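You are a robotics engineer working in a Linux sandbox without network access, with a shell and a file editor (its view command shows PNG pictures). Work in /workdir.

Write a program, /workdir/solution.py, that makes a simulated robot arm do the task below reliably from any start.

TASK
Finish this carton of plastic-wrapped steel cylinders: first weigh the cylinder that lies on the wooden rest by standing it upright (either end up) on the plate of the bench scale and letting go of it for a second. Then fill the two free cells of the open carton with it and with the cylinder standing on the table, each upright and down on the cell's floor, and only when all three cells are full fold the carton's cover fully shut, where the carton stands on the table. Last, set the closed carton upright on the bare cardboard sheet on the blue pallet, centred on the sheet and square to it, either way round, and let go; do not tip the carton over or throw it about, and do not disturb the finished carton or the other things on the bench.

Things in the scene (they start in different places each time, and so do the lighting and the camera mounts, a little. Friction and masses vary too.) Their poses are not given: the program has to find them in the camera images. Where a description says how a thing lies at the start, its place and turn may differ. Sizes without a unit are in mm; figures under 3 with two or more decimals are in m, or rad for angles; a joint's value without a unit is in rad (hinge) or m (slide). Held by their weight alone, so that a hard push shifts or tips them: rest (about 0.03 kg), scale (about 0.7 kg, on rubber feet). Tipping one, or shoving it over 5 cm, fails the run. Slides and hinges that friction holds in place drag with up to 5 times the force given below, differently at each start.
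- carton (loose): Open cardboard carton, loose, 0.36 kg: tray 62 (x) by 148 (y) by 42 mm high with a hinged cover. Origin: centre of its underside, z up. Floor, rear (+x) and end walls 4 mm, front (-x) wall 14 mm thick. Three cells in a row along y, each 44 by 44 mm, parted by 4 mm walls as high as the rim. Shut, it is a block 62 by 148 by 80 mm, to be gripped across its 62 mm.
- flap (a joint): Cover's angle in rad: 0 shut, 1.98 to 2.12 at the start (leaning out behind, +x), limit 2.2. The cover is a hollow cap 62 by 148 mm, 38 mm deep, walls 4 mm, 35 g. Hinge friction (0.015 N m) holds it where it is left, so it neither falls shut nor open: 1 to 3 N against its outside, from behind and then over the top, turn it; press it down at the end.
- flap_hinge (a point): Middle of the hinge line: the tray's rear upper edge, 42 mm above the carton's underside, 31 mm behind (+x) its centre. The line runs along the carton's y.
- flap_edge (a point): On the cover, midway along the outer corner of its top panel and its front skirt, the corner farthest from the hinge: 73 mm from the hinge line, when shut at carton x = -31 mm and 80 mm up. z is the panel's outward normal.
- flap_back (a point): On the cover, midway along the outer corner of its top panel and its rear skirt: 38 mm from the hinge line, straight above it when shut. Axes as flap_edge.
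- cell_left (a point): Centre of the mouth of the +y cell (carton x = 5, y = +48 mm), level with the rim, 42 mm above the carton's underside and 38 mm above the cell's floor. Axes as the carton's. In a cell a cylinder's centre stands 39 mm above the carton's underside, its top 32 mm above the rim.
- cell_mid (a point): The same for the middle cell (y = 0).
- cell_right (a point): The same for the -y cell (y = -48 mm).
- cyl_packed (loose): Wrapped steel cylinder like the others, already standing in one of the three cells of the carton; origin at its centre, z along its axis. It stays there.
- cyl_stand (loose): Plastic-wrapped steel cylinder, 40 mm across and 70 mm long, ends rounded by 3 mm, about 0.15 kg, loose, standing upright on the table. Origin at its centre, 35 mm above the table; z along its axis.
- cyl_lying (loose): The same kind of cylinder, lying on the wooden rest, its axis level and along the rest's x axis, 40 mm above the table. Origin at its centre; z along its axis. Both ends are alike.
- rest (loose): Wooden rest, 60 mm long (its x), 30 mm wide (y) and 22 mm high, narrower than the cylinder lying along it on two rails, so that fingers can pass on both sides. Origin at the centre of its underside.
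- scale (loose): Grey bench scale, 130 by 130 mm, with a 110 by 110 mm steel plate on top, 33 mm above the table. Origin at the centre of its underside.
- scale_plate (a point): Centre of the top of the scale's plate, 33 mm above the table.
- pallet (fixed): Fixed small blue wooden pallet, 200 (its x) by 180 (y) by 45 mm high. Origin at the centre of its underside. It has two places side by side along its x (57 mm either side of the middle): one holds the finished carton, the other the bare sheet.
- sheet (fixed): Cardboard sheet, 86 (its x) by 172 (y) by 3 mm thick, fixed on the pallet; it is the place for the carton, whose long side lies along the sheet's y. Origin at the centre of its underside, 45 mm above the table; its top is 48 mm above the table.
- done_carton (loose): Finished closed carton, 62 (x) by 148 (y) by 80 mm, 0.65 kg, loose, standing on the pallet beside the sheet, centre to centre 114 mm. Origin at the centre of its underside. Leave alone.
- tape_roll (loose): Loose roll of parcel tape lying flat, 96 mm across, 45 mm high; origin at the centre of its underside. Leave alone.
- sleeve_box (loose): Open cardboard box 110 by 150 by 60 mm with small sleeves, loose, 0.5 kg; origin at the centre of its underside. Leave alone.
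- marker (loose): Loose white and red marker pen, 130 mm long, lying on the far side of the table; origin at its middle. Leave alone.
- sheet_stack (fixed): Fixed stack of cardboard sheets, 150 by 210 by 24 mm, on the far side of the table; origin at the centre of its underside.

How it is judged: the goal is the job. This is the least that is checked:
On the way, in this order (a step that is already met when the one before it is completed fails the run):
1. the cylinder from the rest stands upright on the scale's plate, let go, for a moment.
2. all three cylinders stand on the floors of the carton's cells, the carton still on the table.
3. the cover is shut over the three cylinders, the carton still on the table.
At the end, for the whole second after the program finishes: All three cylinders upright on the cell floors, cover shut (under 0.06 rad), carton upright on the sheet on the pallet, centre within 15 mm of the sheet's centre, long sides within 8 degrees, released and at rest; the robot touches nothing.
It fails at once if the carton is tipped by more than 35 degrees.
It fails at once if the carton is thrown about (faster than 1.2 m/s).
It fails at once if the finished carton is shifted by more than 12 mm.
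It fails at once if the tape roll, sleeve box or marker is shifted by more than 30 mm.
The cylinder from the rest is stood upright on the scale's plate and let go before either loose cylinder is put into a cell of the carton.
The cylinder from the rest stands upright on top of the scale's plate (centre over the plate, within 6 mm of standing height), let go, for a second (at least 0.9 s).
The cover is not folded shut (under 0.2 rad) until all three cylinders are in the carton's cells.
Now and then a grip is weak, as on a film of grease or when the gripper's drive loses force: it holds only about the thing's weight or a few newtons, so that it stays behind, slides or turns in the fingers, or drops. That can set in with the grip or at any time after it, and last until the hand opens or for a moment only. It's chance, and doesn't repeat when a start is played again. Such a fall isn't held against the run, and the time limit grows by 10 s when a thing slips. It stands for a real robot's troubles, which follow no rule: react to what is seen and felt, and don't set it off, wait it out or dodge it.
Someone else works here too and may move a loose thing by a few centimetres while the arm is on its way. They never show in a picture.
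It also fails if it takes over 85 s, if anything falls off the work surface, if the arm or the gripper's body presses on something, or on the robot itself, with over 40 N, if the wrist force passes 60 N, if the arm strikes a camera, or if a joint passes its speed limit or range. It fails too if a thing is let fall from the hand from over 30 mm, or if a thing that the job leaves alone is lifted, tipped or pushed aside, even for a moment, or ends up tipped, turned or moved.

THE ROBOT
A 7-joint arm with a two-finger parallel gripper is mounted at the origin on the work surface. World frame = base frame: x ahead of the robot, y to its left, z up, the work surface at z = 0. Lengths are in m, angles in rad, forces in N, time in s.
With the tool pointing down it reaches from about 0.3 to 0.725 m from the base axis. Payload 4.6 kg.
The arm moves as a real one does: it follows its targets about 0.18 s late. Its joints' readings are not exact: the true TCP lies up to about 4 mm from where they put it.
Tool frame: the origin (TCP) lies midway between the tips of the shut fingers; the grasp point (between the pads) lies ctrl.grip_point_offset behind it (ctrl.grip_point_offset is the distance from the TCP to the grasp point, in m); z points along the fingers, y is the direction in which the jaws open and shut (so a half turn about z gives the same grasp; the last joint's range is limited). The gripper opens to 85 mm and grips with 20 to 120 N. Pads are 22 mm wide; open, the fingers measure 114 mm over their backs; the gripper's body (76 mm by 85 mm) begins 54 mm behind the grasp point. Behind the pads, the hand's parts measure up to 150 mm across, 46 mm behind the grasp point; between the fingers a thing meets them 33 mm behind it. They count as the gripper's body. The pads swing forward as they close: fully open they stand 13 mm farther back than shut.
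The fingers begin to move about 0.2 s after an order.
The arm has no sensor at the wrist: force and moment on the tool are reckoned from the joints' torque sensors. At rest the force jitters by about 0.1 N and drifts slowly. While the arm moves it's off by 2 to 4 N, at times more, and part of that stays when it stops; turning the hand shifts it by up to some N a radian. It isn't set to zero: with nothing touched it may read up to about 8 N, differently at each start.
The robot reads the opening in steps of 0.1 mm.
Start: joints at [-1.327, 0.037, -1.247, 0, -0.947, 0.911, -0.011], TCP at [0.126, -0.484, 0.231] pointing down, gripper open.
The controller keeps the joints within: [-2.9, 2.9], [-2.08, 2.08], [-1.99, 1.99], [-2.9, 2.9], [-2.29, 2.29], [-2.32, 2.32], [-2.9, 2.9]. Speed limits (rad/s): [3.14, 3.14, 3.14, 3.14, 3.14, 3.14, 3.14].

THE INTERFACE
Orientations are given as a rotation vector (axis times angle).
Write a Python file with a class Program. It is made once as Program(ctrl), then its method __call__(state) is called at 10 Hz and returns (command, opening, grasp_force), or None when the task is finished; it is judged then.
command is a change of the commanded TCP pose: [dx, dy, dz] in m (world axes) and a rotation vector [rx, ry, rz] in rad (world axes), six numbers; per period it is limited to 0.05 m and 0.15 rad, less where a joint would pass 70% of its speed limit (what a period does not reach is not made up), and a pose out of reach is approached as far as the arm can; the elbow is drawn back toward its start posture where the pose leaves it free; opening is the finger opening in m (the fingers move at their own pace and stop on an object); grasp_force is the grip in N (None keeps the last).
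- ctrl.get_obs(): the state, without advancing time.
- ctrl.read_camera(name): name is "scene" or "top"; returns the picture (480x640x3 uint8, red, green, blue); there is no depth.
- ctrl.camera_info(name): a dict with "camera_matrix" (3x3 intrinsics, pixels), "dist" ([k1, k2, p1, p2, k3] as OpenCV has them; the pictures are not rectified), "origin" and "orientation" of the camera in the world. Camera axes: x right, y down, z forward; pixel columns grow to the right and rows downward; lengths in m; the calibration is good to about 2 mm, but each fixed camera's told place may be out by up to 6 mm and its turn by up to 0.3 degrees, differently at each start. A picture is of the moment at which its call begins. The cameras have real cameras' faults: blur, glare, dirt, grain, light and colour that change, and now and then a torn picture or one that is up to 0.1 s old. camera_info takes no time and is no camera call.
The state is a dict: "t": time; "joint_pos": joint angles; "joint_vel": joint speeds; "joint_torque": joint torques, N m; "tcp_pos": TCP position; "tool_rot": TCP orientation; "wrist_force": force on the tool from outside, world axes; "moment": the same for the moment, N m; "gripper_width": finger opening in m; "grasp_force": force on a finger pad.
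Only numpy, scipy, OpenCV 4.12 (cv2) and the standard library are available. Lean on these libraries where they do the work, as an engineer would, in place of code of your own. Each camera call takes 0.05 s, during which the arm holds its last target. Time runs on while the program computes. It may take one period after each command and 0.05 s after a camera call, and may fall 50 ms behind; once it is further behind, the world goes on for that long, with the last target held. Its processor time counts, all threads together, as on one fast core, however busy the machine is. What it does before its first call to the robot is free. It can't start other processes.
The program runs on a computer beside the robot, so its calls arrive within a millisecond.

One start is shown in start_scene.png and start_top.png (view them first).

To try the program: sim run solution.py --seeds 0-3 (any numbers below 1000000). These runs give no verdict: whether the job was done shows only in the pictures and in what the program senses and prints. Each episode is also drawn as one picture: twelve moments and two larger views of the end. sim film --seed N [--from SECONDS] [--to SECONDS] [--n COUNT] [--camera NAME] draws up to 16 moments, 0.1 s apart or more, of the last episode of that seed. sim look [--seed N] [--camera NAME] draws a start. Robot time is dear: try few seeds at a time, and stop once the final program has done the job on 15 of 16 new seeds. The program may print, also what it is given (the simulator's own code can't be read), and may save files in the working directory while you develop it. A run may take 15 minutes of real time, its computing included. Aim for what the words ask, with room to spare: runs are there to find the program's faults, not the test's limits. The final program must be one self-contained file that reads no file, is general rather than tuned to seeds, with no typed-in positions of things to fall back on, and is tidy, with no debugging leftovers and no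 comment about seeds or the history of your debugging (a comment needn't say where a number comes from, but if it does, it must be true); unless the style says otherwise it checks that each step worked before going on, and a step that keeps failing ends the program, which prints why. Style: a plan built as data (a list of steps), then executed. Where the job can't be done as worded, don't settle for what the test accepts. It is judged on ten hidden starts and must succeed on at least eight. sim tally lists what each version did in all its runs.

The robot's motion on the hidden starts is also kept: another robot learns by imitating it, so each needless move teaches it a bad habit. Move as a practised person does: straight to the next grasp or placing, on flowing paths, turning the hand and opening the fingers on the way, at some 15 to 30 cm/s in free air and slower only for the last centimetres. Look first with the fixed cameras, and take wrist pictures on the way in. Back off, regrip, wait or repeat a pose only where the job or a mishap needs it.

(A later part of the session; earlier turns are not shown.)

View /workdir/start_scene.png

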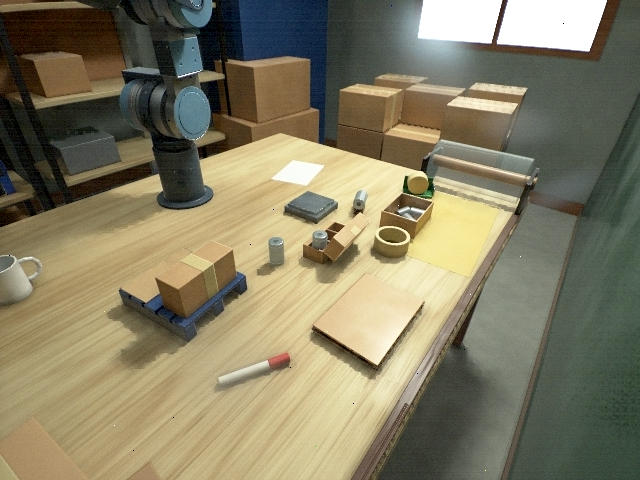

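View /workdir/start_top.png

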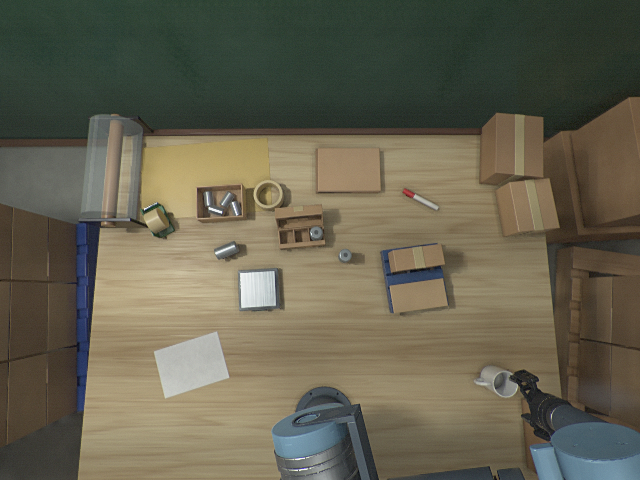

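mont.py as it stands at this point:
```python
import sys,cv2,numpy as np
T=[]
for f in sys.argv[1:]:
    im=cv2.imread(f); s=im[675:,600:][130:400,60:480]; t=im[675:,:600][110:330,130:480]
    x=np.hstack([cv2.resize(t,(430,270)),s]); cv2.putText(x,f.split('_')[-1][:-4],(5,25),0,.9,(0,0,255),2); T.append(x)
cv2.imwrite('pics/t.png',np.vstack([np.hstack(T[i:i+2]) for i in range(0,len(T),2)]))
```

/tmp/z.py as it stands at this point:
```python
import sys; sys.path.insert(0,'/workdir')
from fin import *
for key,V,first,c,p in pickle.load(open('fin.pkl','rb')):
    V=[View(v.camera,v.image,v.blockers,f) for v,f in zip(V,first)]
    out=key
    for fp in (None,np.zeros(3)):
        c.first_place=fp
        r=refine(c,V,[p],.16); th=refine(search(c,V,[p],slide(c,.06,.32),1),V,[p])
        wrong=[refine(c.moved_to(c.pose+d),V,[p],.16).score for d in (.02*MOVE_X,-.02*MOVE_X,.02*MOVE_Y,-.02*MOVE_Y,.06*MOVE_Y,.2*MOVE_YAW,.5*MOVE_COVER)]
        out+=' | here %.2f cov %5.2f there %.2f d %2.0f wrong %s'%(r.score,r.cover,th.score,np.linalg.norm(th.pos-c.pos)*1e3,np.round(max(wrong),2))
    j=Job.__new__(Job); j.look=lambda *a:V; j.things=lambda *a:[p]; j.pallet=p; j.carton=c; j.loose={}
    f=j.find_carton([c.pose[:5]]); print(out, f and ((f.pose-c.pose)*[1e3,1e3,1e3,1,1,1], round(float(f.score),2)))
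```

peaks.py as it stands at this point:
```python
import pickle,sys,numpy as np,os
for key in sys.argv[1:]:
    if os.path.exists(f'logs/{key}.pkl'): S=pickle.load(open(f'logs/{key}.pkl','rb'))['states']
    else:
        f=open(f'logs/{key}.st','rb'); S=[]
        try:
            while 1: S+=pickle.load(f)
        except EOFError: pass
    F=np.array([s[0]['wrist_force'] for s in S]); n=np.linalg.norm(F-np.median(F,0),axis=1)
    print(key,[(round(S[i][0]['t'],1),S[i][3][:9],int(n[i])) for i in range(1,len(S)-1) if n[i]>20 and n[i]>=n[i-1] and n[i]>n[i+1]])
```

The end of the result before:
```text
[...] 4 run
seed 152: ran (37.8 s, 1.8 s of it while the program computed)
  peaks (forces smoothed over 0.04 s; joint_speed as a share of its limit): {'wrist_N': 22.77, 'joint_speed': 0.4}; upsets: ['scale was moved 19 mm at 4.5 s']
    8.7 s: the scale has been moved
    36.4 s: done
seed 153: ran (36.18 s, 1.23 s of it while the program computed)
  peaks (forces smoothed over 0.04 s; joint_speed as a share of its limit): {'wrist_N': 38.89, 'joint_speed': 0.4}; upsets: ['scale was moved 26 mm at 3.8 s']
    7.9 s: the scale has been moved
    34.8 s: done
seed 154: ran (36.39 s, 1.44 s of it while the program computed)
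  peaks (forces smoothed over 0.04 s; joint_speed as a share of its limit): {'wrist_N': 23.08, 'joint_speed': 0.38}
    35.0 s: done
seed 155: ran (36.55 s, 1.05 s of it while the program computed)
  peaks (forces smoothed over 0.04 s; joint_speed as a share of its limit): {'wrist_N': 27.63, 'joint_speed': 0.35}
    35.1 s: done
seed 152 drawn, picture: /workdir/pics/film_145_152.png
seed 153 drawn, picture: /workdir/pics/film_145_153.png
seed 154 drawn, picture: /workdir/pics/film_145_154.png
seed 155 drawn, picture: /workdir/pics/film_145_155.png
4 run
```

```bash
cd /workdir && python mont.py pics/film_141_1??.png pics/film_145_15?.png; sim tally | tail -25 | cut -c1-220; md5sum solution.py; grep -n "seed\|DBG\|debug\|open(\|pickle" solution.py; grep -n "#" solution.py | grep -v -- "-----" | cut -c1-170
```

View /workdir/pics/t.png

```text
versions 1-12: 98 runs
version 13, f1.py: 2 runs, on seeds 12,16; peak wrist force 33 N, highest fall 50 mm, largest shift of a thing to be left alone 168 mm
version 14, f2.py: 2 runs, on seeds 15,17; peak wrist force 25 N, highest fall 75 mm, largest shift of a thing to be left alone 2 mm
version 15, f2.py: 3 runs, on seeds 15,18-19; peak wrist force 62 N, highest fall 22 mm, largest shift of a thing to be left alone 5 mm
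version 16, f2.py: 2 runs, on seeds 15,18; peak wrist force 25 N, highest fall 22 mm, largest shift of a thing to be left alone 5 mm
version 17, f2.py: 2 runs, on seeds 15,18; peak wrist force 39 N, highest fall 24 mm, largest shift of a thing to be left alone 5 mm
version 18, solution.py: 4 runs, on seeds 100-103; peak wrist force 33 N, highest fall 0 mm, largest shift of a thing to be left alone 0 mm
version 19, dev.py: 4 runs, on seeds 42,51,56,103; peak wrist force 44 N, highest fall 1 mm, largest shift of a thing to be left alone 3 mm
version 20, f1.py: 2 runs, on seeds 20,56; peak wrist force 34 N, highest fall 1 mm, largest shift of a thing to be left alone 3 mm
version 21, solution.py: 4 runs, on seeds 120-123; peak wrist force 61 N, highest fall 0 mm, largest shift of a thing to be left alone 4 mm
version 22, dev.py: 2 runs, on seeds 121,123; peak wrist force 23 N, highest fall 0 mm, largest shift of a thing to be left alone 4 mm
version 23, dev.py: 4 runs, on seeds 123-126; peak wrist force 33 N, highest fall 1 mm, largest shift of a thing to be left alone 8 mm
version 24, solution.py as it stands: 16 runs, on seeds 140-155; peak wrist force 39 N, highest fall 2 mm, largest shift of a thing to be left alone 5 mm
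366f8d045e76df6e24a17bcecc7aef22  solution.py
21:# Sizes of the things, in m.
155:    first_place = None   # if set, then far from there the first pictures' edges are not taken for its own
204:            ring[inner & (abs(view[2]) < 0.25), 1] *= 0.1   # seen edge-on, it would count the outline twice
606:#
607:# A hand pose is [x, y, z, yaw, lean] of the grasp point. The jaws open level, along
608:# the heading yaw, and the hand leans about that line toward the heading yaw + 90 deg.
609:# In the hand's axes, x runs along the jaws and z from the fingers to the wrist.
619:METRIC = np.array([1, 1, 1, 0.25, 0.25])   # counts a turn of the hand as path length
817:                continue   # the force of the last contact is still fading
856:PICK_LEAN = 0.66           # lean of the hand on a lying cylinder; the rest of the quarter turn follows
858:CYL_GRIP_Z = 0.032         # grasp point above a standing cylinder's centre
859:CARTON_GRIP_Z = 0.0472     # deep enough for the pads to hold the tray as well as the cover
861:YIELDING_FORCE = 22.0      # a grip that slides before a collision gets hard
862:TRAVEL_Z = 0.065           # above the tape roll and the sleeve box
864:SHUT = 0.12                # a cover seen below this angle counts as down
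865:GAPING = 0.2               # a cover felt to be down is only doubted if seen above this angle
907:        self.holding = None    # name of the thing in the hand
908:        self.grip = None       # its origin in the hand's axes, and its lean from the hand
1272:            error -= 0.7 * (error @ away) * away   # distance from the camera is seen poorly
1522:                for _ in range(8 if found else 0):   # until two looks agree: it may still be rolling
```

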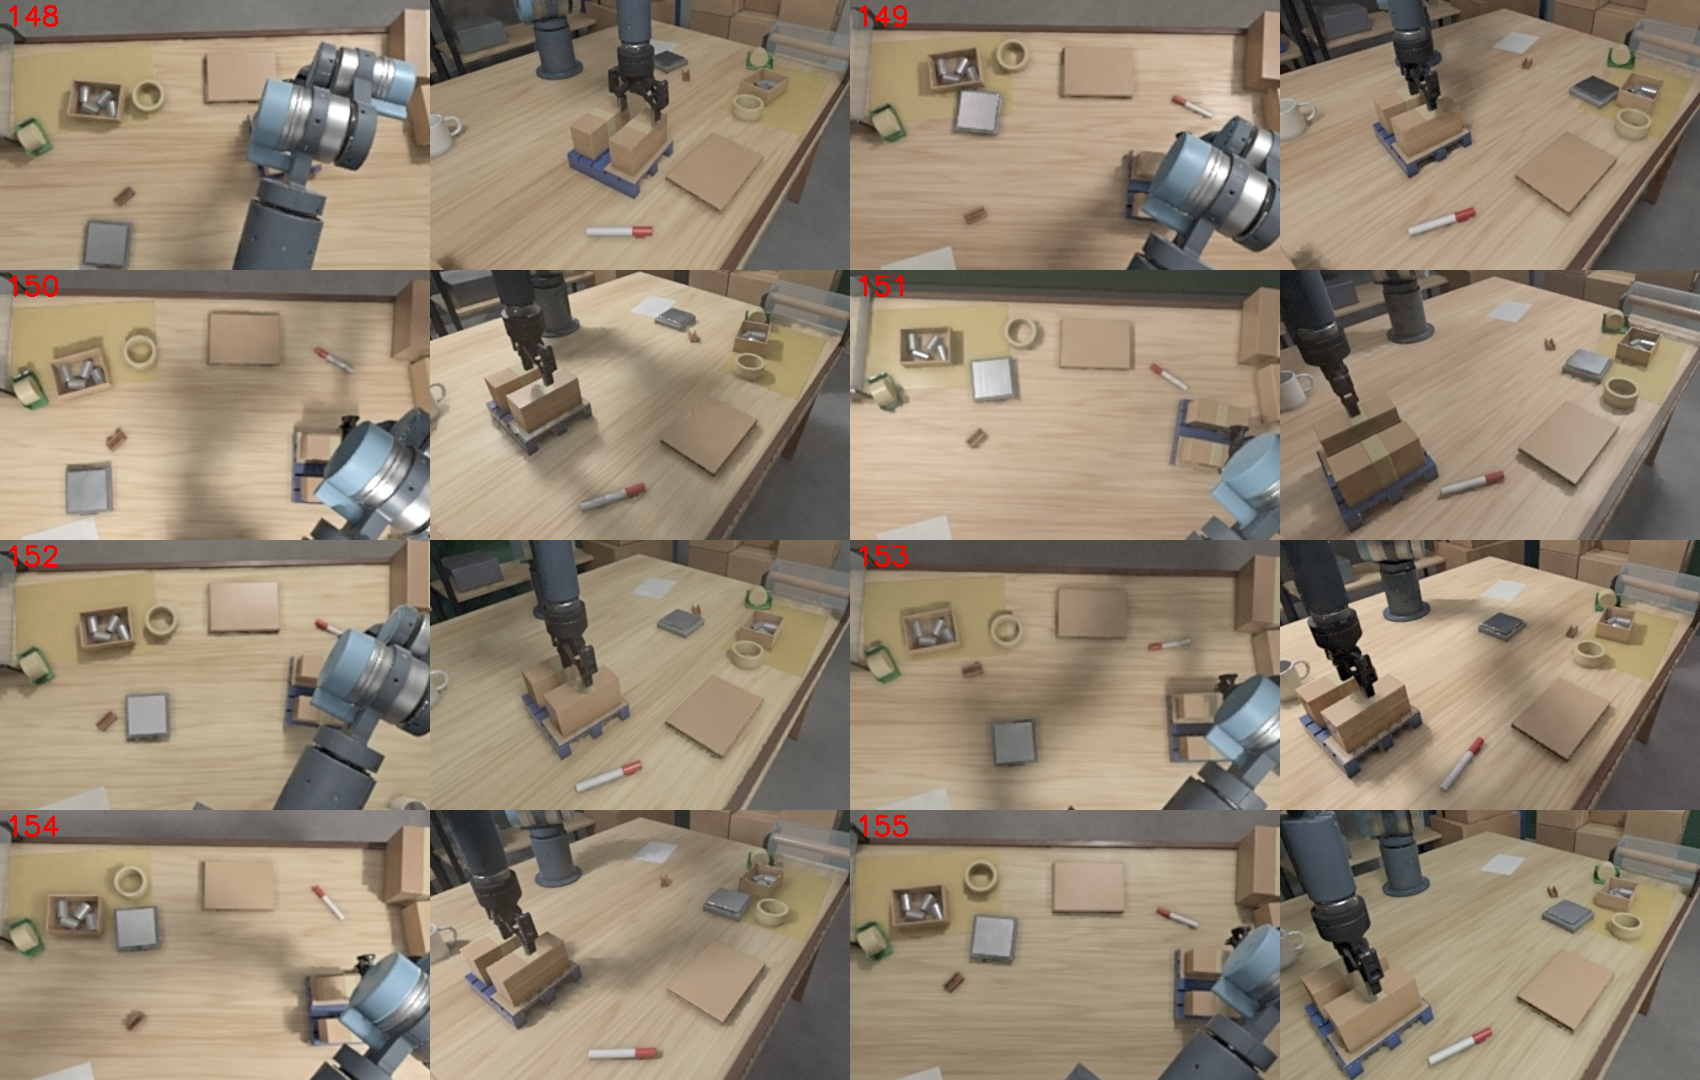

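```bash
cd /workdir && cat > /tmp/z.py <<'E'
import pickle,numpy as np,cv2
R=[]
for key in ('412207','386124','388260','390722','393793','382803','391787'):
    L=pickle.load(open(f'logs/{key}.pkl','rb')); row=[]
    for n,first,box in zip(('top','scene'),L['first'],((130,350,130,520),(130,400,20,480))):
        last=[l for l in L['looks'] if l[1]==n and l[2] is not None][-1][2]
        g=[cv2.cvtColor(i,cv2.COLOR_RGB2GRAY).astype(np.float32) for i in (first,last)]
        g=[np.clip(128*x/cv2.GaussianBlur(x,(0,0),25),0,255) for x in g]
        im=np.dstack([g[0],g[0],g[1]]).astype(np.uint8)[box[0]:box[1],box[2]:box[3]]
        row.append(cv2.resize(im,(im.shape[1]*480//im.shape[0],480),interpolation=2))
    x=np.hstack(row); cv2.putText(x,key,(5,25),0,.9,(0,0,255),2); R.append(x)
cv2.imwrite('pics/t.png',np.vstack(R[:4])); cv2.imwrite('pics/u.png',np.vstack(R[4:]))
E
python /tmp/z.py
```

View /workdir/pics/t.png

View /workdir/pics/u.png

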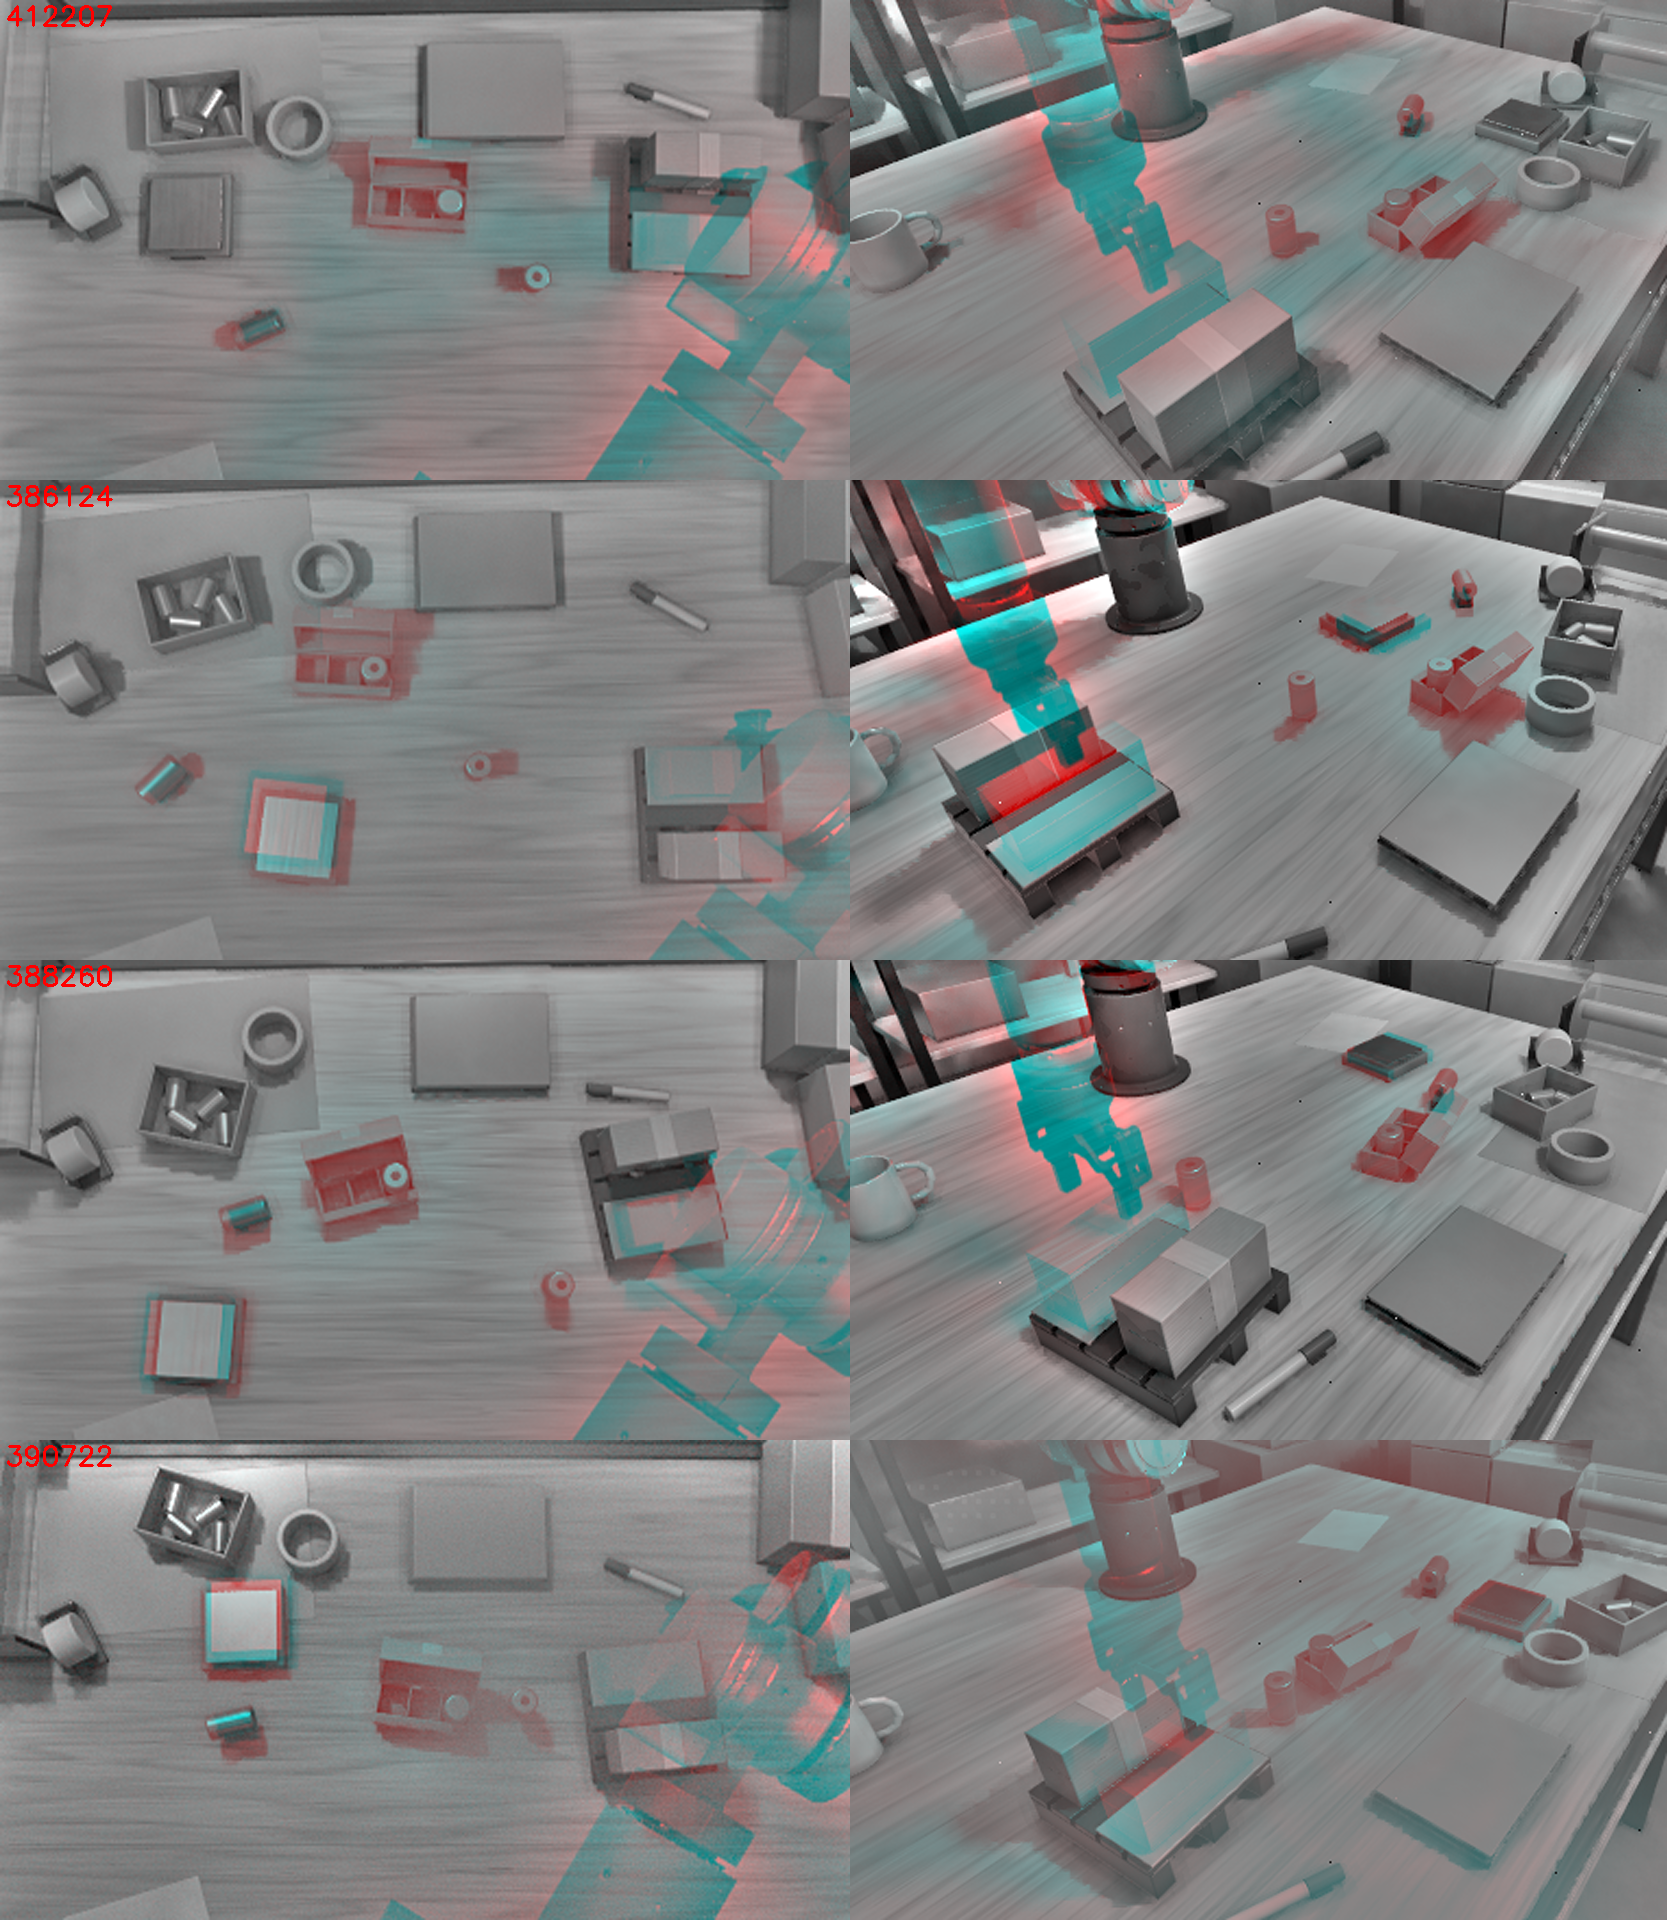

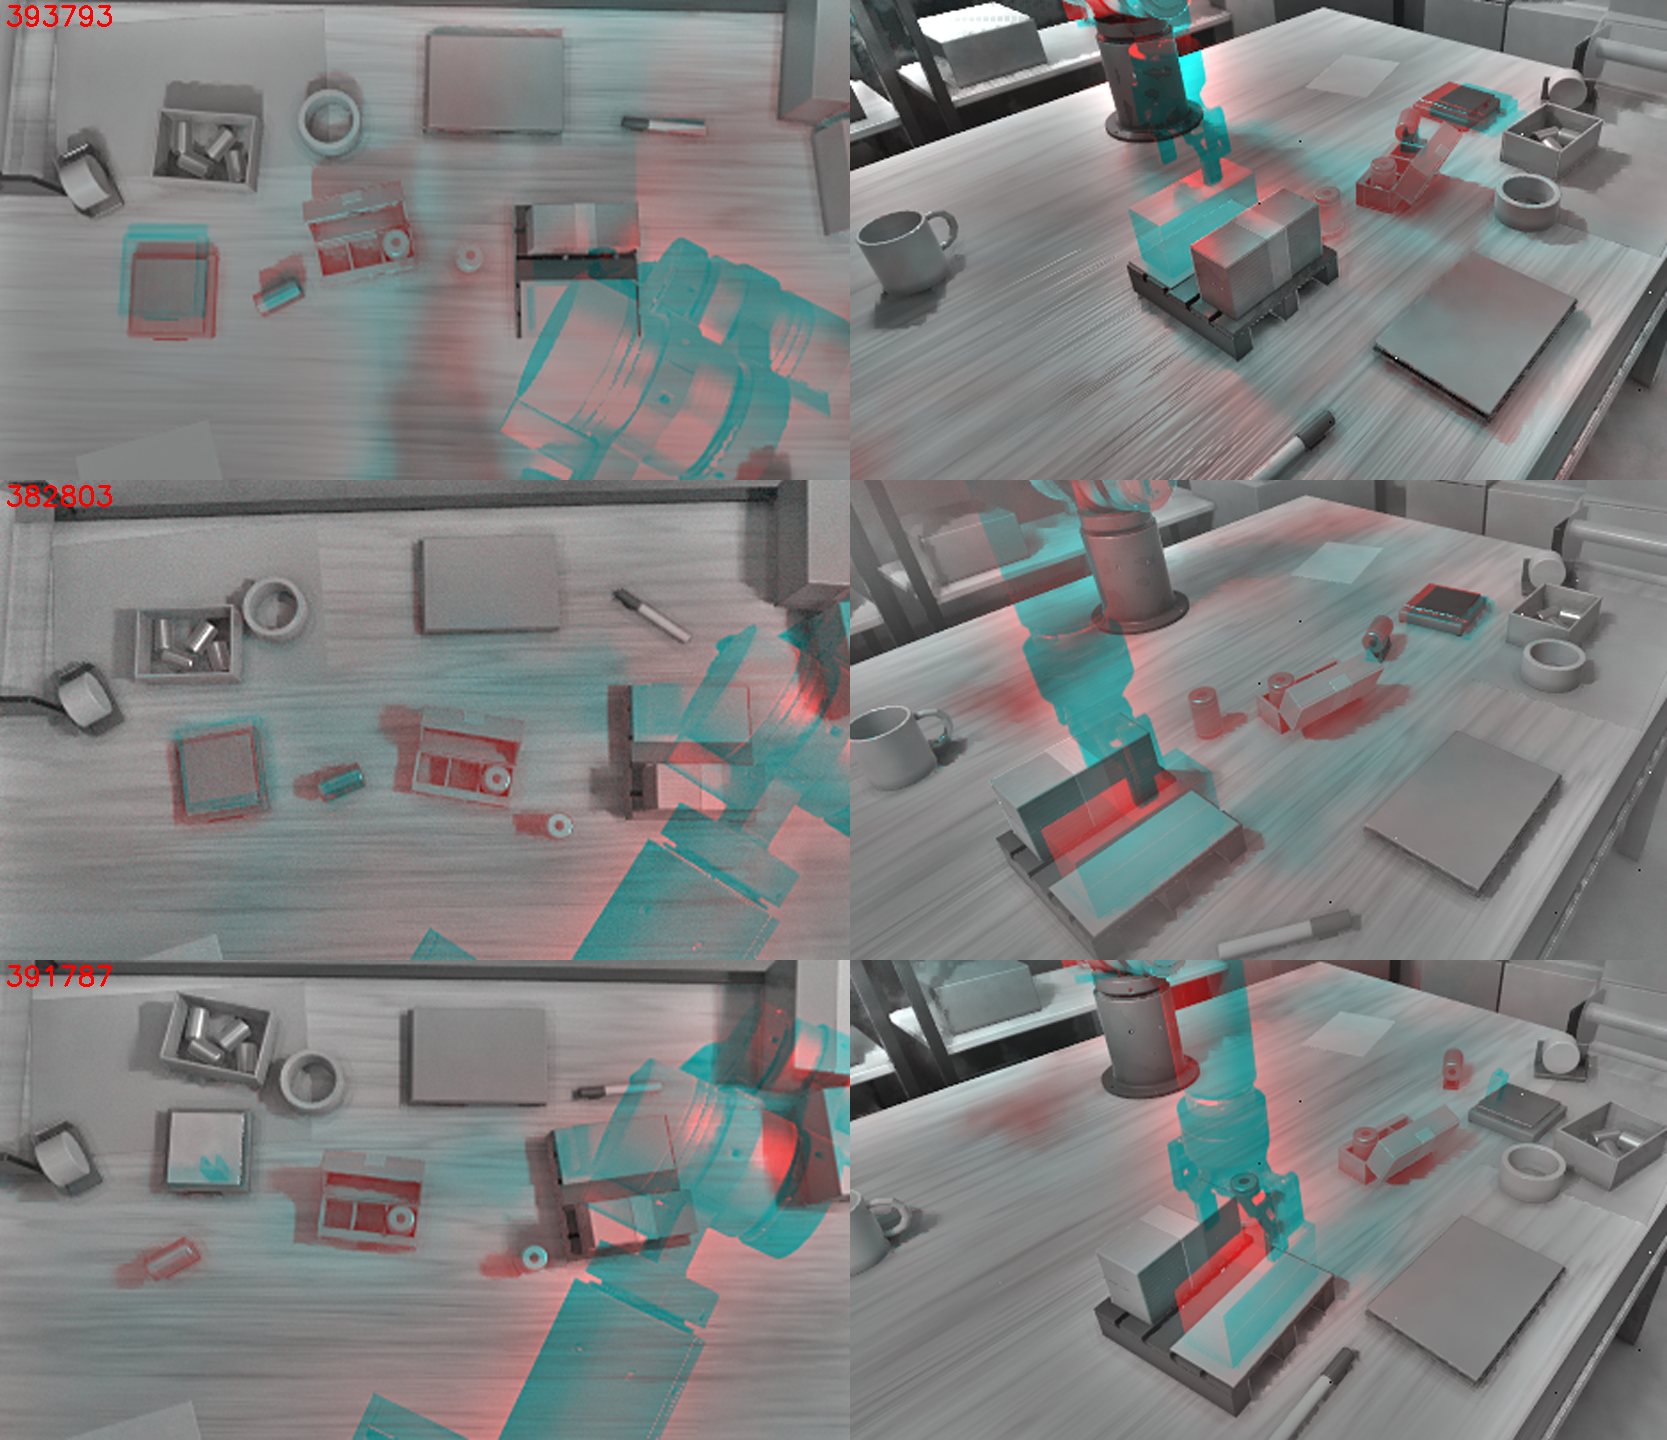

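```bash
cd /workdir && cat mv.py; python - <<'E'
import pickle
L=pickle.load(open('logs/391787.pkl','rb')); print(L['steps'])
E
python show.py 391787 s 4.8 12 | cut -c1-135; sim film --seed 16 --from 5 --to 12.5 --n 16
```

```bash
cd /workdir && python show.py 412207 s 5.2 7.4 | cut -c1-135; python show.py 388260 s 5.6 7.4 | cut -c1-135
```

```text

_survey=survey
def survey(*v):
    T=_survey(*v)
    for t,d in zip(T[2:],([.025,-.02,0,.15,0,0],[-.02,.03,0,0,0,0],[.03,.02,0,-.2,0,0])): t.pose+=d
    return T
[(1.0, 'grip_lying'), (6.9, 'stand_on_scale'), (8.9, 'recover'), (14.5, 'grip_lying'), (18.2, 'recover'), (20.1, 'grip_lying'), (23.4, 'recover'), (25.3, 'grip_lying'), (28.5, 'recover'), (30.4, 'grip_lying'), (34.5, 'stand_on_scale'), (38.4, 'weigh'), (39.9, 'rel[2.8 1.8 0. ]'), (39.9, 'grip_standing'), (40.7, 'rel[ 1.5 -0.2  0. ]'), (40.7, 'put_in_cell'), (42.5, 'rel[-0.6  2.   0. ]'), (44.6, 'grip_standing'), (47.7, 'rel[-5.7  0.6  0. ]'), (47.7, 'put_in_cell'), (49.8, 'rel[1.5 0.7 0. ]'), (51.7, 'fold_cover'), (55.2, 'rel[0.  0.  0.2]'), (55.2, 'grip_carton'), (57.6, 'set_on_sheet'), (58.7, 'recover'), (63.4, 'fold_cover'), (66.8, 'rel[-0. -0. -0.]'), (66.8, 'grip_carton'), (69.1, 'set_on_sheet'), (72.4, 'withdraw')]
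4.81 grip_lyin [464.7 270.7 156.   28.1  33. ] [  0.3  73.3 -23.2] [ 0.7 -1.1  0. ] [5.6 3.6] 78.1 0
4.91 grip_lyin [464.8 297.4 148.6  28.8  34.7] [  1.   66.1 -24.5] [0.8 0.4 0.6] [3.7 3.2] 78.1 0
5.01 grip_lyin [465.2 323.3 140.4  29.1  36.1] [  1.2  52.1 -24.5] [0.1 0.3 0.1] [4.6 2.1] 78.1 0
5.16 grip_lyin [465.4 352.5 128.5  29.4  37.2] [  1.   26.3 -23.6] [-0.   0.4  0.3] [4.6 1.9] 78.1 0
5.26 grip_lyin [465.6 364.9 121.4  29.4  37.6] [  0.9  13.9 -25.5] [1.3 0.4 1.4] [6.  3.3] 78.1 0
5.41 grip_lyin [466.  374.6 109.6  29.5  37.8] [  0.5   4.1 -25.5] [0.3 1.1 1.4] [4.5 1.3] 78.1 0
5.51 grip_lyin [466.3 376.4 102.3  29.4  37.9] [  0.2   2.4 -27.2] [0.4 0.7 1.3] [3.7 2.1] 78.1 0
5.66 grip_lyin [466.5 378.4  89.8  29.4  37.8] [ -0.    0.3 -26.3] [1.1 1.5 0.5] [1.3 3.9] 78.1 0
5.76 grip_lyin [466.5 378.9  81.6  29.4  37.9] [  0.   -0.1 -27.1] [0.4 0.9 1.4] [3.6 1.4] 78.1 0
5.86 grip_lyin [466.4 379.   71.8  29.4  37.9] [  0.1  -0.2 -21.8] [1.  1.1 1. ] [2.9 3. ] 78.1 0
5.96 grip_lyin [466.3 378.8  62.3  29.4  37.9] [  0.2  -0.1 -12.8] [1.4 2.  1.4] [2.2 3.6] 78.1 0
6.06 grip_lyin [466.3 378.6  55.5  29.4  37.9] [ 0.2  0.1 -6. ] [2.8 1.6 1.1] [2.5 6.8] 78.1 0
6.16 grip_lyin [466.4 378.6  52.1  29.4  37.9] [ 0.1  0.2 -2.6] [0.1 1.  1.5] [4.4 0.4] 78.1 0
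6.26 grip_lyin [466.5 378.6  50.8  29.4  37.9] [-0.   0.2 -1.3] [0.2 0.7 0.7] [3.5 1.5] 78.1 0
6.36 grip_lyin [466.6 378.8  50.2  29.4  37.8] [-0.1  0.  -0.7] [1.  0.6 0.6] [3.2 3.5] 78.1 0
6.46 grip_lyin [466.6 378.9  49.9  29.4  37.8] [-0.2 -0.1 -0.4] [1.8 0.6 0.6] [3.5 5.1] 78.1 0
6.56 grip_lyin [466.6 378.8  49.6  29.4  37.8] [-0.2 -0.1 -0.1] [0.8 0.2 0.9] [4.7 2.6] 65.3 0
6.66 grip_lyin [466.5 378.5  49.5  29.4  37.9] [-0.   0.3 -0. ] [1.3 0.7 1.3] [4.2 3.7] 50.6 0
6.76 grip_lyin [466.4 378.3  49.5  29.4  37.9] [ 0.   0.5 -0. ] [1.7 1.  6.3] [-1.3 -0.1] 38.5 41
6.86 stand_on_ [466.4 378.3  49.6  29.4  37.9] [0.  0.5 3.5] [1.5 1.1 3.7] [1.1 2.6] 38.5 41
6.96 stand_on_ [466.5 378.3  49.7  29.4  37.9] [ 0.   0.5 13.8] [2.2 1.6 0.7] [3.9 5.7] 38.5 40
7.06 stand_on_ [466.6 378.4  51.2  29.4  37.8] [-0.1  0.4 28.8] [ 1.2  2.3 -2.5] [0.8 5.4] 38.5 40
7.16 stand_on_ [466.3 378.3  58.   29.4  37.8] [ 0.4  0.4 34.2] [-0.6  0.9 -4.4] [0.3 4.6] 38.5 40
7.26 stand_on_ [466.4 378.6  69.9  29.4  37.8] [ 4.2 -1.2 30.9] [-0.1  2.  -3.8] [-2.3  5.5] 38.5 40
7.36 stand_on_ [467.1 378.8  82.8  29.4  37.7] [12.1 -4.4 25.2] [ 0.1  1.7 -2.8] [-0.6  5.8] 38.5 40
7.46 stand_on_ [469.8 378.2  93.7  29.3  37.2] [20.5 -7.6 19.6] [-0.5  1.6 -2.9] [-0.   4.7] 38.5 40
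7.56 stand_on_ [475.1 375.8 102.1  28.8  35.6] [26.6 -9.1 14.8] [-0.3  1.8 -3.1] [-0.6  5.3] 38.5 40
7.66 stand_on_ [483.  371.8 108.2  27.8  32.5] [28.8 -8.6 11. ] [-0.4  2.  -3.4] [-2.   4.8] 38.5 40
7.76 stand_on_ [493.  367.8 112.6  26.6  28.1] [28.2 -7.9  8.5] [-0.4  2.4 -2.1] [-1.6  2.2] 38.5 40
7.86 stand_on_ [502.9 364.1 115.5  25.1  23. ] [27.2 -7.2  6.9] [-1.   1.5 -2.1] [-0.3 -0.2] 38.5 40
7.96 stand_on_ [512.8 360.9 118.2  23.6  17.4] [25.8 -7.1  5.2] [-0.8  2.2 -2. ] [-2.5  0.4] 38.5 40
8.11 stand_on_ [524.4 357.4 120.8  21.6   9.9] [25.1 -7.3  3.7] [-0.5  2.2 -2.4] [-2.4  2.3] 38.5 40
8.21 stand_on_ [532.7 353.7 121.9  20.3   5.2] [25.3 -6.5  3.3] [-0.6  3.9 -2.4] [-7.4  1. ] 38.5 40
8.31 stand_on_ [540.6 351.1 122.   18.7  -1. ] [25.8 -6.8  3.7] [-0.7  2.5 -1.4] [-5.8 -2.1] 38.5 40
8.41 stand_on_ [548.7 349.  122.7  17.   -7.3] [26.5 -7.7  3.4] [-0.4  2.7 -2. ] [-6.5 -0.1] 38.5 40
8.56 stand_on_ [560.4 345.8 124.7  14.8 -15.2] [26.8 -8.7  1.5] [-1.7  3.  -0.2] [-6.3 -2.3] 50.0 0
8.66 stand_on_ [568.5 342.1 125.2  13.6 -19.9] [28.7 -8.4  0.7] [-1.4  2.3  0.7] [-6.7 -3.6] 50.0 0
8.76 stand_on_ [577.1 340.  125.3  12.  -26.1] [ 31.3 -10.2  -0.5] [-0.7  2.  -0.2] [-6.1 -1.9] 36.7 0
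8.86 recover [586.8 337.8 125.6  10.3 -32.3] [0. 0. 0.] [-1.9  4.1 -0.1] [-9.3 -3.2] 21.8 0
8.96 recover [595.3 336.3 126.4   8.9 -37.3] [-8.4  1.4  2.4] [ 0.4  0.5 -2. ] [-6.9 -0.5] 6.7 0
9.06 recover [593.6 336.2 126.7   8.9 -36.7] [-6.7  1.6  3.9] [0.5 4.  0.3] [-9.3 -0.4] 0.0 0
9.16 recover [589.9 333.5 126.1   9.5 -34.7] [-3.   4.2  4.4] [2.  1.7 0.2] [-8.5  1.2] 0.0 0
9.26 recover [587.5 336.6 128.6   9.7 -34. ] [-0.6  1.2  2. ] [ 1.1  1.  -0.6] [-4.1  2.5] 13.3 0
9.36 recover [586.5 338.1 129.8   9.7 -32.4] [ 0.4 -0.3  0.8] [ 1.   0.9 -1.1] [-3.6  2.9] 28.3 0
9.46 recover [585.5 337.9 129.4   9.8 -29.3] [ 1.4 -0.1  1.2] [ 1.6  0.4 -0.2] [-4.2  2.6] 43.2 0
9.56 recover [585.  337.7 129.1   9.9 -24.9] [1.9 0.  1.4] [ 1.3  2.4 -0.1] [-7.3  1.8] 58.1 0
9.66 recover [584.8 337.1 128.8  10.  -19.3] [2.1 0.6 1.8] [ 1.9  2.5 -0.2] [-6.9  3.6] 72.4 0
9.76 recover [585.1 336.3 128.7  10.  -13.7] [1.7 1.5 1.9] [ 0.9  1.5 -0.4] [-4.   2.6] 84.5 0
9.86 recover [585.8 336.  129.4  10.   -8.9] [1.1 1.7 1.2] [-0.2  1.7 -0.2] [-4.   0.6] 85.0 0
9.96 recover [586.3 336.2 130.2  10.   -5.5] [0.5 1.6 0.3] [-0.1  3.5 -1.5] [-6.7  2.5] 85.0 0
10.06 recover [586.6 336.5 130.9  10.   -3.4] [ 0.2  1.3 -0.3] [ 1.   1.7 -2. ] [-2.9  5.9] 85.0 0
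10.16 recover [586.6 337.1 131.1   9.9  -2.6] [ 0.3  0.7 -0.6] [ 1.1  2.1 -2. ] [-3.4  6.1] 85.0 0
10.26 recover [586.5 337.3 131.    9.8  -2.3] [ 0.4  0.5 -0.4] [ 0.9  2.6 -2.1] [-4.7  5.9] 85.0 0
10.36 recover [586.7 337.  130.9   9.8  -2.2] [ 0.1  0.8 -0.4] [ 0.5  2.1 -1.2] [-4.3  3.5] 85.0 0
10.46 recover [586.8 336.8 130.9   9.8  -2.1] [ 0.   1.  -0.3] [ 0.6  2.1 -1. ] [-4.4  3.1] 85.0 0
10.56 recover [586.9 336.8 130.9   9.8  -2.1] [-0.   1.  -0.3] [ 0.4  1.8 -0.8] [-3.9  2.5] 85.0 0
10.66 recover [586.9 336.8 130.8   9.8  -2. ] [-0.   0.9 -0.3] [ 0.5  1.9 -0.9] [-4.   3.1] 85.0 0
10.76 recover [586.9 336.9 130.9   9.8  -2. ] [-0.   0.3 -0.1] [ 0.2  1.6 -0.6] [-3.4  1.7] 85.0 0
10.86 recover [586.8 337.  130.8   9.8  -2. ] [ 0.1  0.7 -0.2] [ 0.1  0.8 -0.7] [-1.8  1.5] 85.0 0
10.96 recover [586.7 337.2 130.7   9.9  -1.6] [ 0.1  0.6 -0.1] [-0.4  0.6 -0.5] [-1.2  0.5] 85.0 0
11.06 recover [586.9 337.2 130.6  10.1  -0.8] [-0.1  0.5  3.5] [ 0.5  2.4 -1. ] [-5.   2.9] 85.0 0
11.89 recover [586.8 337.8 130.8  10.4   0. ] [ 0.1 -0.  18.4] [ 0.2  1.5 -0.5] [-2.9  1.2] 85.0 0
11.99 recover [586.8 337.8 133.1  10.4   0. ] [ 0.  -0.  32.7] [ 1.9  1.8 -1.9] [-3.8  6.7] 85.0 0
picture: /workdir/pics/part_10_16.png
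```

```text
5.33 grip_lyin [429.  278.5  96.5  23.6  37.8] [ -0.2   0.9 -26.4] [-1.2  1.5  0.7] [0.9 0.2] 78.1 0
5.43 grip_lyin [429.  279.1  88.3  23.6  37.9] [ -0.3   0.3 -27.2] [-1.6  2.9  1.3] [-1.9  0.4] 78.1 0
5.58 grip_lyin [428.6 279.5  75.1  23.6  37.9] [  0.1  -0.1 -24. ] [-1.4  1.8  1.1] [0.1 1.1] 78.1 0
5.68 grip_lyin [428.7 279.6  67.3  23.6  37.9] [  0.1  -0.2 -17.8] [-0.7  1.8  1.6] [-0.2  2.5] 78.1 0
5.78 grip_lyin [428.7 279.5  58.9  23.6  37.9] [ 0.  -0.1 -9.4] [-1.   2.2  1.6] [-1.   2.6] 78.1 0
5.88 grip_lyin [428.6 279.2  53.5  23.6  37.9] [ 0.1  0.2 -4. ] [-0.2  0.6  1.5] [1.8 3.8] 78.1 0
5.98 grip_lyin [428.7 279.2  51.3  23.6  37.9] [ 0.   0.2 -1.8] [-0.3  1.8  1.4] [-0.1  3.4] 78.1 0
6.08 grip_lyin [428.8 279.3  50.4  23.6  37.9] [-0.1  0.1 -0.9] [-0.5  1.   1.4] [1.2 2.8] 78.1 0
6.18 grip_lyin [428.9 279.4  49.9  23.6  37.8] [-0.2 -0.1 -0.4] [-0.7  1.3  1.4] [0.8 2.4] 78.1 0
6.28 grip_lyin [428.9 279.5  49.6  23.6  37.8] [-0.2 -0.1 -0.2] [-0.8  1.8  1.1] [0.2 1.7] 65.3 0
6.38 grip_lyin [428.7 279.   49.5  23.6  37.9] [0.1 0.4 0. ] [-1.   1.1  1.5] [-0.   1.8] 50.6 0
6.48 grip_lyin [428.6 278.9  49.5  23.6  37.9] [ 0.1  0.5 -0. ] [-0.8  0.4  5.4] [-5.6 -1.3] 38.5 41
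6.58 stand_on_ [428.6 278.9  49.6  23.6  37.9] [0.1 0.5 3.4] [-1.7  1.1  3.1] [-2.6  1.4] 38.5 40
6.68 stand_on_ [428.7 278.9  49.7  23.6  37.9] [ 0.   0.5 13.7] [-1.   1.8  0.3] [1.1 3. ] 38.5 40
6.78 stand_on_ [428.9 279.1  51.4  23.6  37.8] [-0.1  0.3 28.6] [-1.1  1.4 -2.8] [ 3.9 -0.5] 38.5 40
6.88 stand_on_ [428.6 279.   58.2  23.6  37.8] [ 0.3  0.5 33.9] [-1.5  2.2 -4.4] [ 2.8 -3.7] 38.5 40
6.98 stand_on_ [428.6 279.3  70.   23.5  37.8] [ 4.4  2.4 30.7] [-1.   1.8 -3.8] [ 3.5 -2.5] 38.5 40
7.08 stand_on_ [429.3 279.8  82.8  23.6  37.7] [12.5  6.8 25.2] [-0.9  1.5 -2.8] [ 2.9 -1.2] 38.5 40
7.18 stand_on_ [432.2 281.3  93.6  23.5  37.3] [20.9 11.6 19.6] [-1.9  1.2 -2.5] [ 3.3 -2.2] 38.5 40
7.28 stand_on_ [437.6 283.8 102.   23.   35.8] [27.2 15.5 14.8] [-3.1  1.7 -1.8] [ 1.7 -2.5] 38.5 40
7.38 stand_on_ [446.  288.8 107.9  22.1  32.9] [29.1 16.3 11.2] [-1.6  0.8 -2.3] [ 4.6 -1.7] 38.5 40
5.63 grip_lyin [519.7 286.5  78.4  17.6  37.9] [  0.1  -0.  -25.5] [-1.7 -0.3  3. ] [2.6 1.7] 78.1 0
5.73 grip_lyin [519.7 286.7  70.3  17.6  37.9] [  0.   -0.2 -20.8] [-1.8 -0.4  2.9] [2.5 1.6] 78.1 0
5.83 grip_lyin [519.7 286.6  61.2  17.6  37.9] [  0.   -0.1 -11.7] [ 0.3 -1.2  2.4] [2.5 1. ] 78.1 0
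5.93 grip_lyin [519.6 286.3  54.6  17.6  37.9] [ 0.2  0.1 -5.1] [-0.5 -0.4  0.8] [3.5 1.3] 78.1 0
6.03 grip_lyin [519.7 286.3  51.7  17.5  37.9] [ 0.1  0.2 -2.2] [-0.1 -0.1  1.6] [3.3 1.2] 78.1 0
6.13 grip_lyin [519.8 286.3  50.6  17.5  37.9] [-0.1  0.1 -1.1] [-1.1 -0.   1.6] [3.2 1.5] 78.1 0
6.23 grip_lyin [519.9 286.4  50.1  17.5  37.8] [-0.2  0.  -0.6] [-1.2 -0.3  2.1] [3.1 1.6] 78.1 0
6.33 grip_lyin [520.  286.5  49.8  17.6  37.8] [-0.2 -0.1 -0.3] [-1.4 -0.7  1.2] [3.3 1.6] 65.3 0
6.43 grip_lyin [519.9 286.4  49.6  17.6  37.8] [-0.2  0.  -0.1] [-1.5 -0.1  1. ] [3.5 1.7] 50.6 0
6.53 grip_lyin [519.8 286.1  49.6  17.5  37.9] [-0.   0.3 -0.1] [ 0.5 -0.4  7.8] [-3.5 -2.9] 38.5 41
6.63 stand_on_ [519.8 286.1  49.6  17.5  37.9] [-0.   0.3  3.4] [-0.3 -0.3  5.9] [-0.9 -1.2] 38.5 41
6.73 stand_on_ [519.8 286.1  49.8  17.5  37.9] [-0.   0.4 13.7] [-0.9 -0.2  2.4] [3.3 0.7] 38.5 40
6.83 stand_on_ [519.7 286.   51.1  17.5  37.9] [ 0.   0.5 28.9] [-1.1 -1.4 -1.5] [5.4 2.3] 38.5 40
6.93 stand_on_ [519.5 285.9  57.9  17.5  37.8] [ 0.1  0.6 34.4] [-1.3 -0.5 -3.8] [6.6 2.4] 38.5 40
7.03 stand_on_ [519.6 286.2  69.9  17.5  37.8] [-4.2  1.6 31. ] [-1.6 -1.  -2.4] [5.8 2.5] 38.5 40
7.13 stand_on_ [519.7 286.4  82.8  17.5  37.7] [-13.6   4.3  25.4] [-0.6 -0.9 -2.1] [5.8 2. ] 38.5 40
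7.23 stand_on_ [517.9 287.   94.2  17.5  37.3] [-23.6   7.3  19.2] [ 0.1 -2.  -2.3] [5.3 1.5] 38.5 40
7.33 stand_on_ [511.4 289.2 103.2  17.6  35.6] [-29.3   8.9  13.9] [ 0.2 -0.7 -1.3] [5.  1.4] 38.5 40
```

```bash
cd /workdir && python - <<'E'
import pickle,cv2,numpy as np
L=pickle.load(open('logs/391787.pkl','rb'))
print([(round(s[0]['t'],1),round(s[0]['gripper_width']*1e3,1),s[1][:3].round(3).tolist()) for s in L['states'] if s[3]=='grip_lying' and s[0]['grasp_force']>10][:12])
E
sim film --seed 16 --from 8 --to 39 --n 16 --camera top; ls -t pics | head -1
```

```text
[(6.8, 38.5, [0.466, 0.378, 0.049]), (18.1, 58.1, [0.408, 0.389, 0.037]), (34.3, 45.0, [0.406, 0.357, 0.03]), (34.4, 43.7, [0.406, 0.357, 0.03])]
picture: /workdir/pics/part_11_16.png
part_11_16.png
```

View /workdir/pics/part_11_16.png

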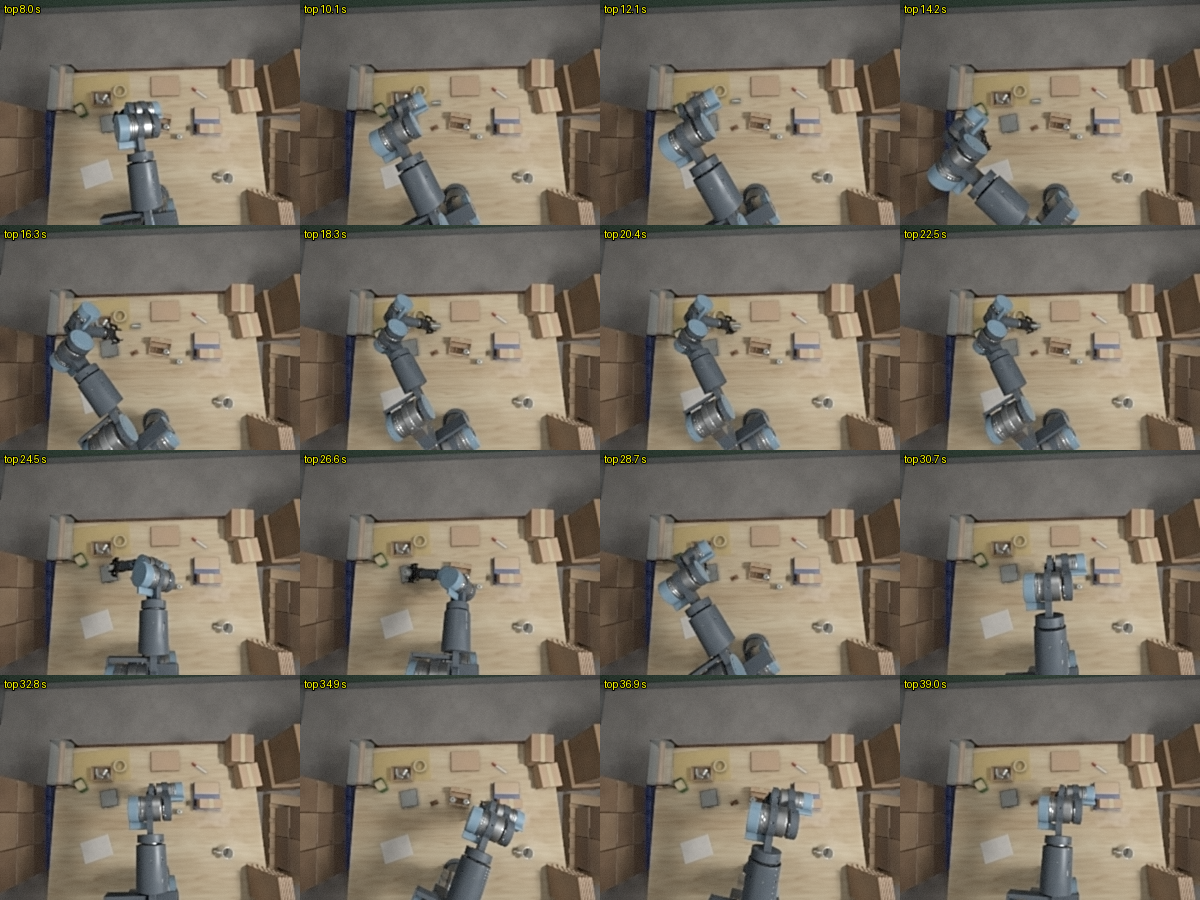

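```bash
cd /workdir && sim film --seed 12 --from 8 --to 39 --n 16 --camera scene; cp pics/$(ls -t pics | head -1) pics/u.png; md5sum solution.py
```

View /workdir/pics/u.png

```text
picture: /workdir/pics/part_12_12.png
366f8d045e76df6e24a17bcecc7aef22  solution.py
```

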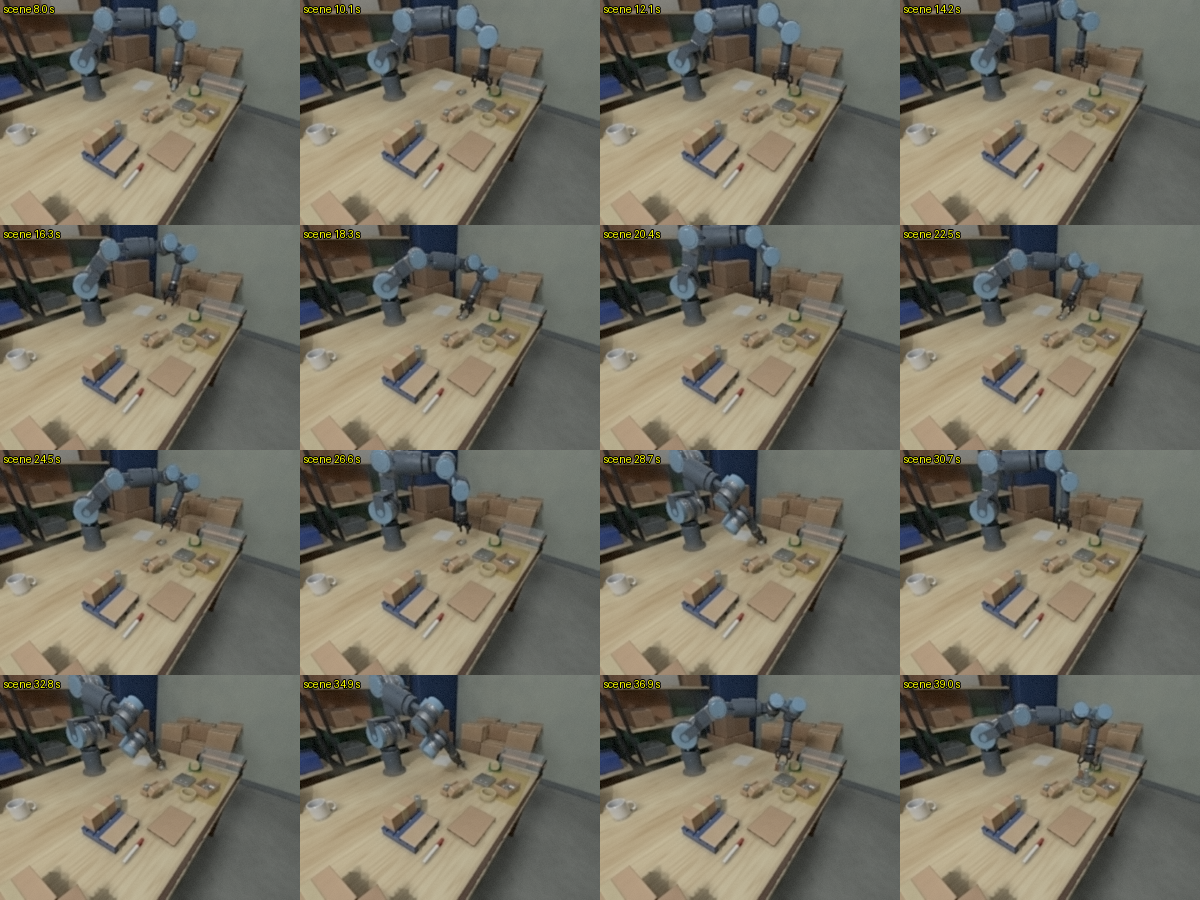

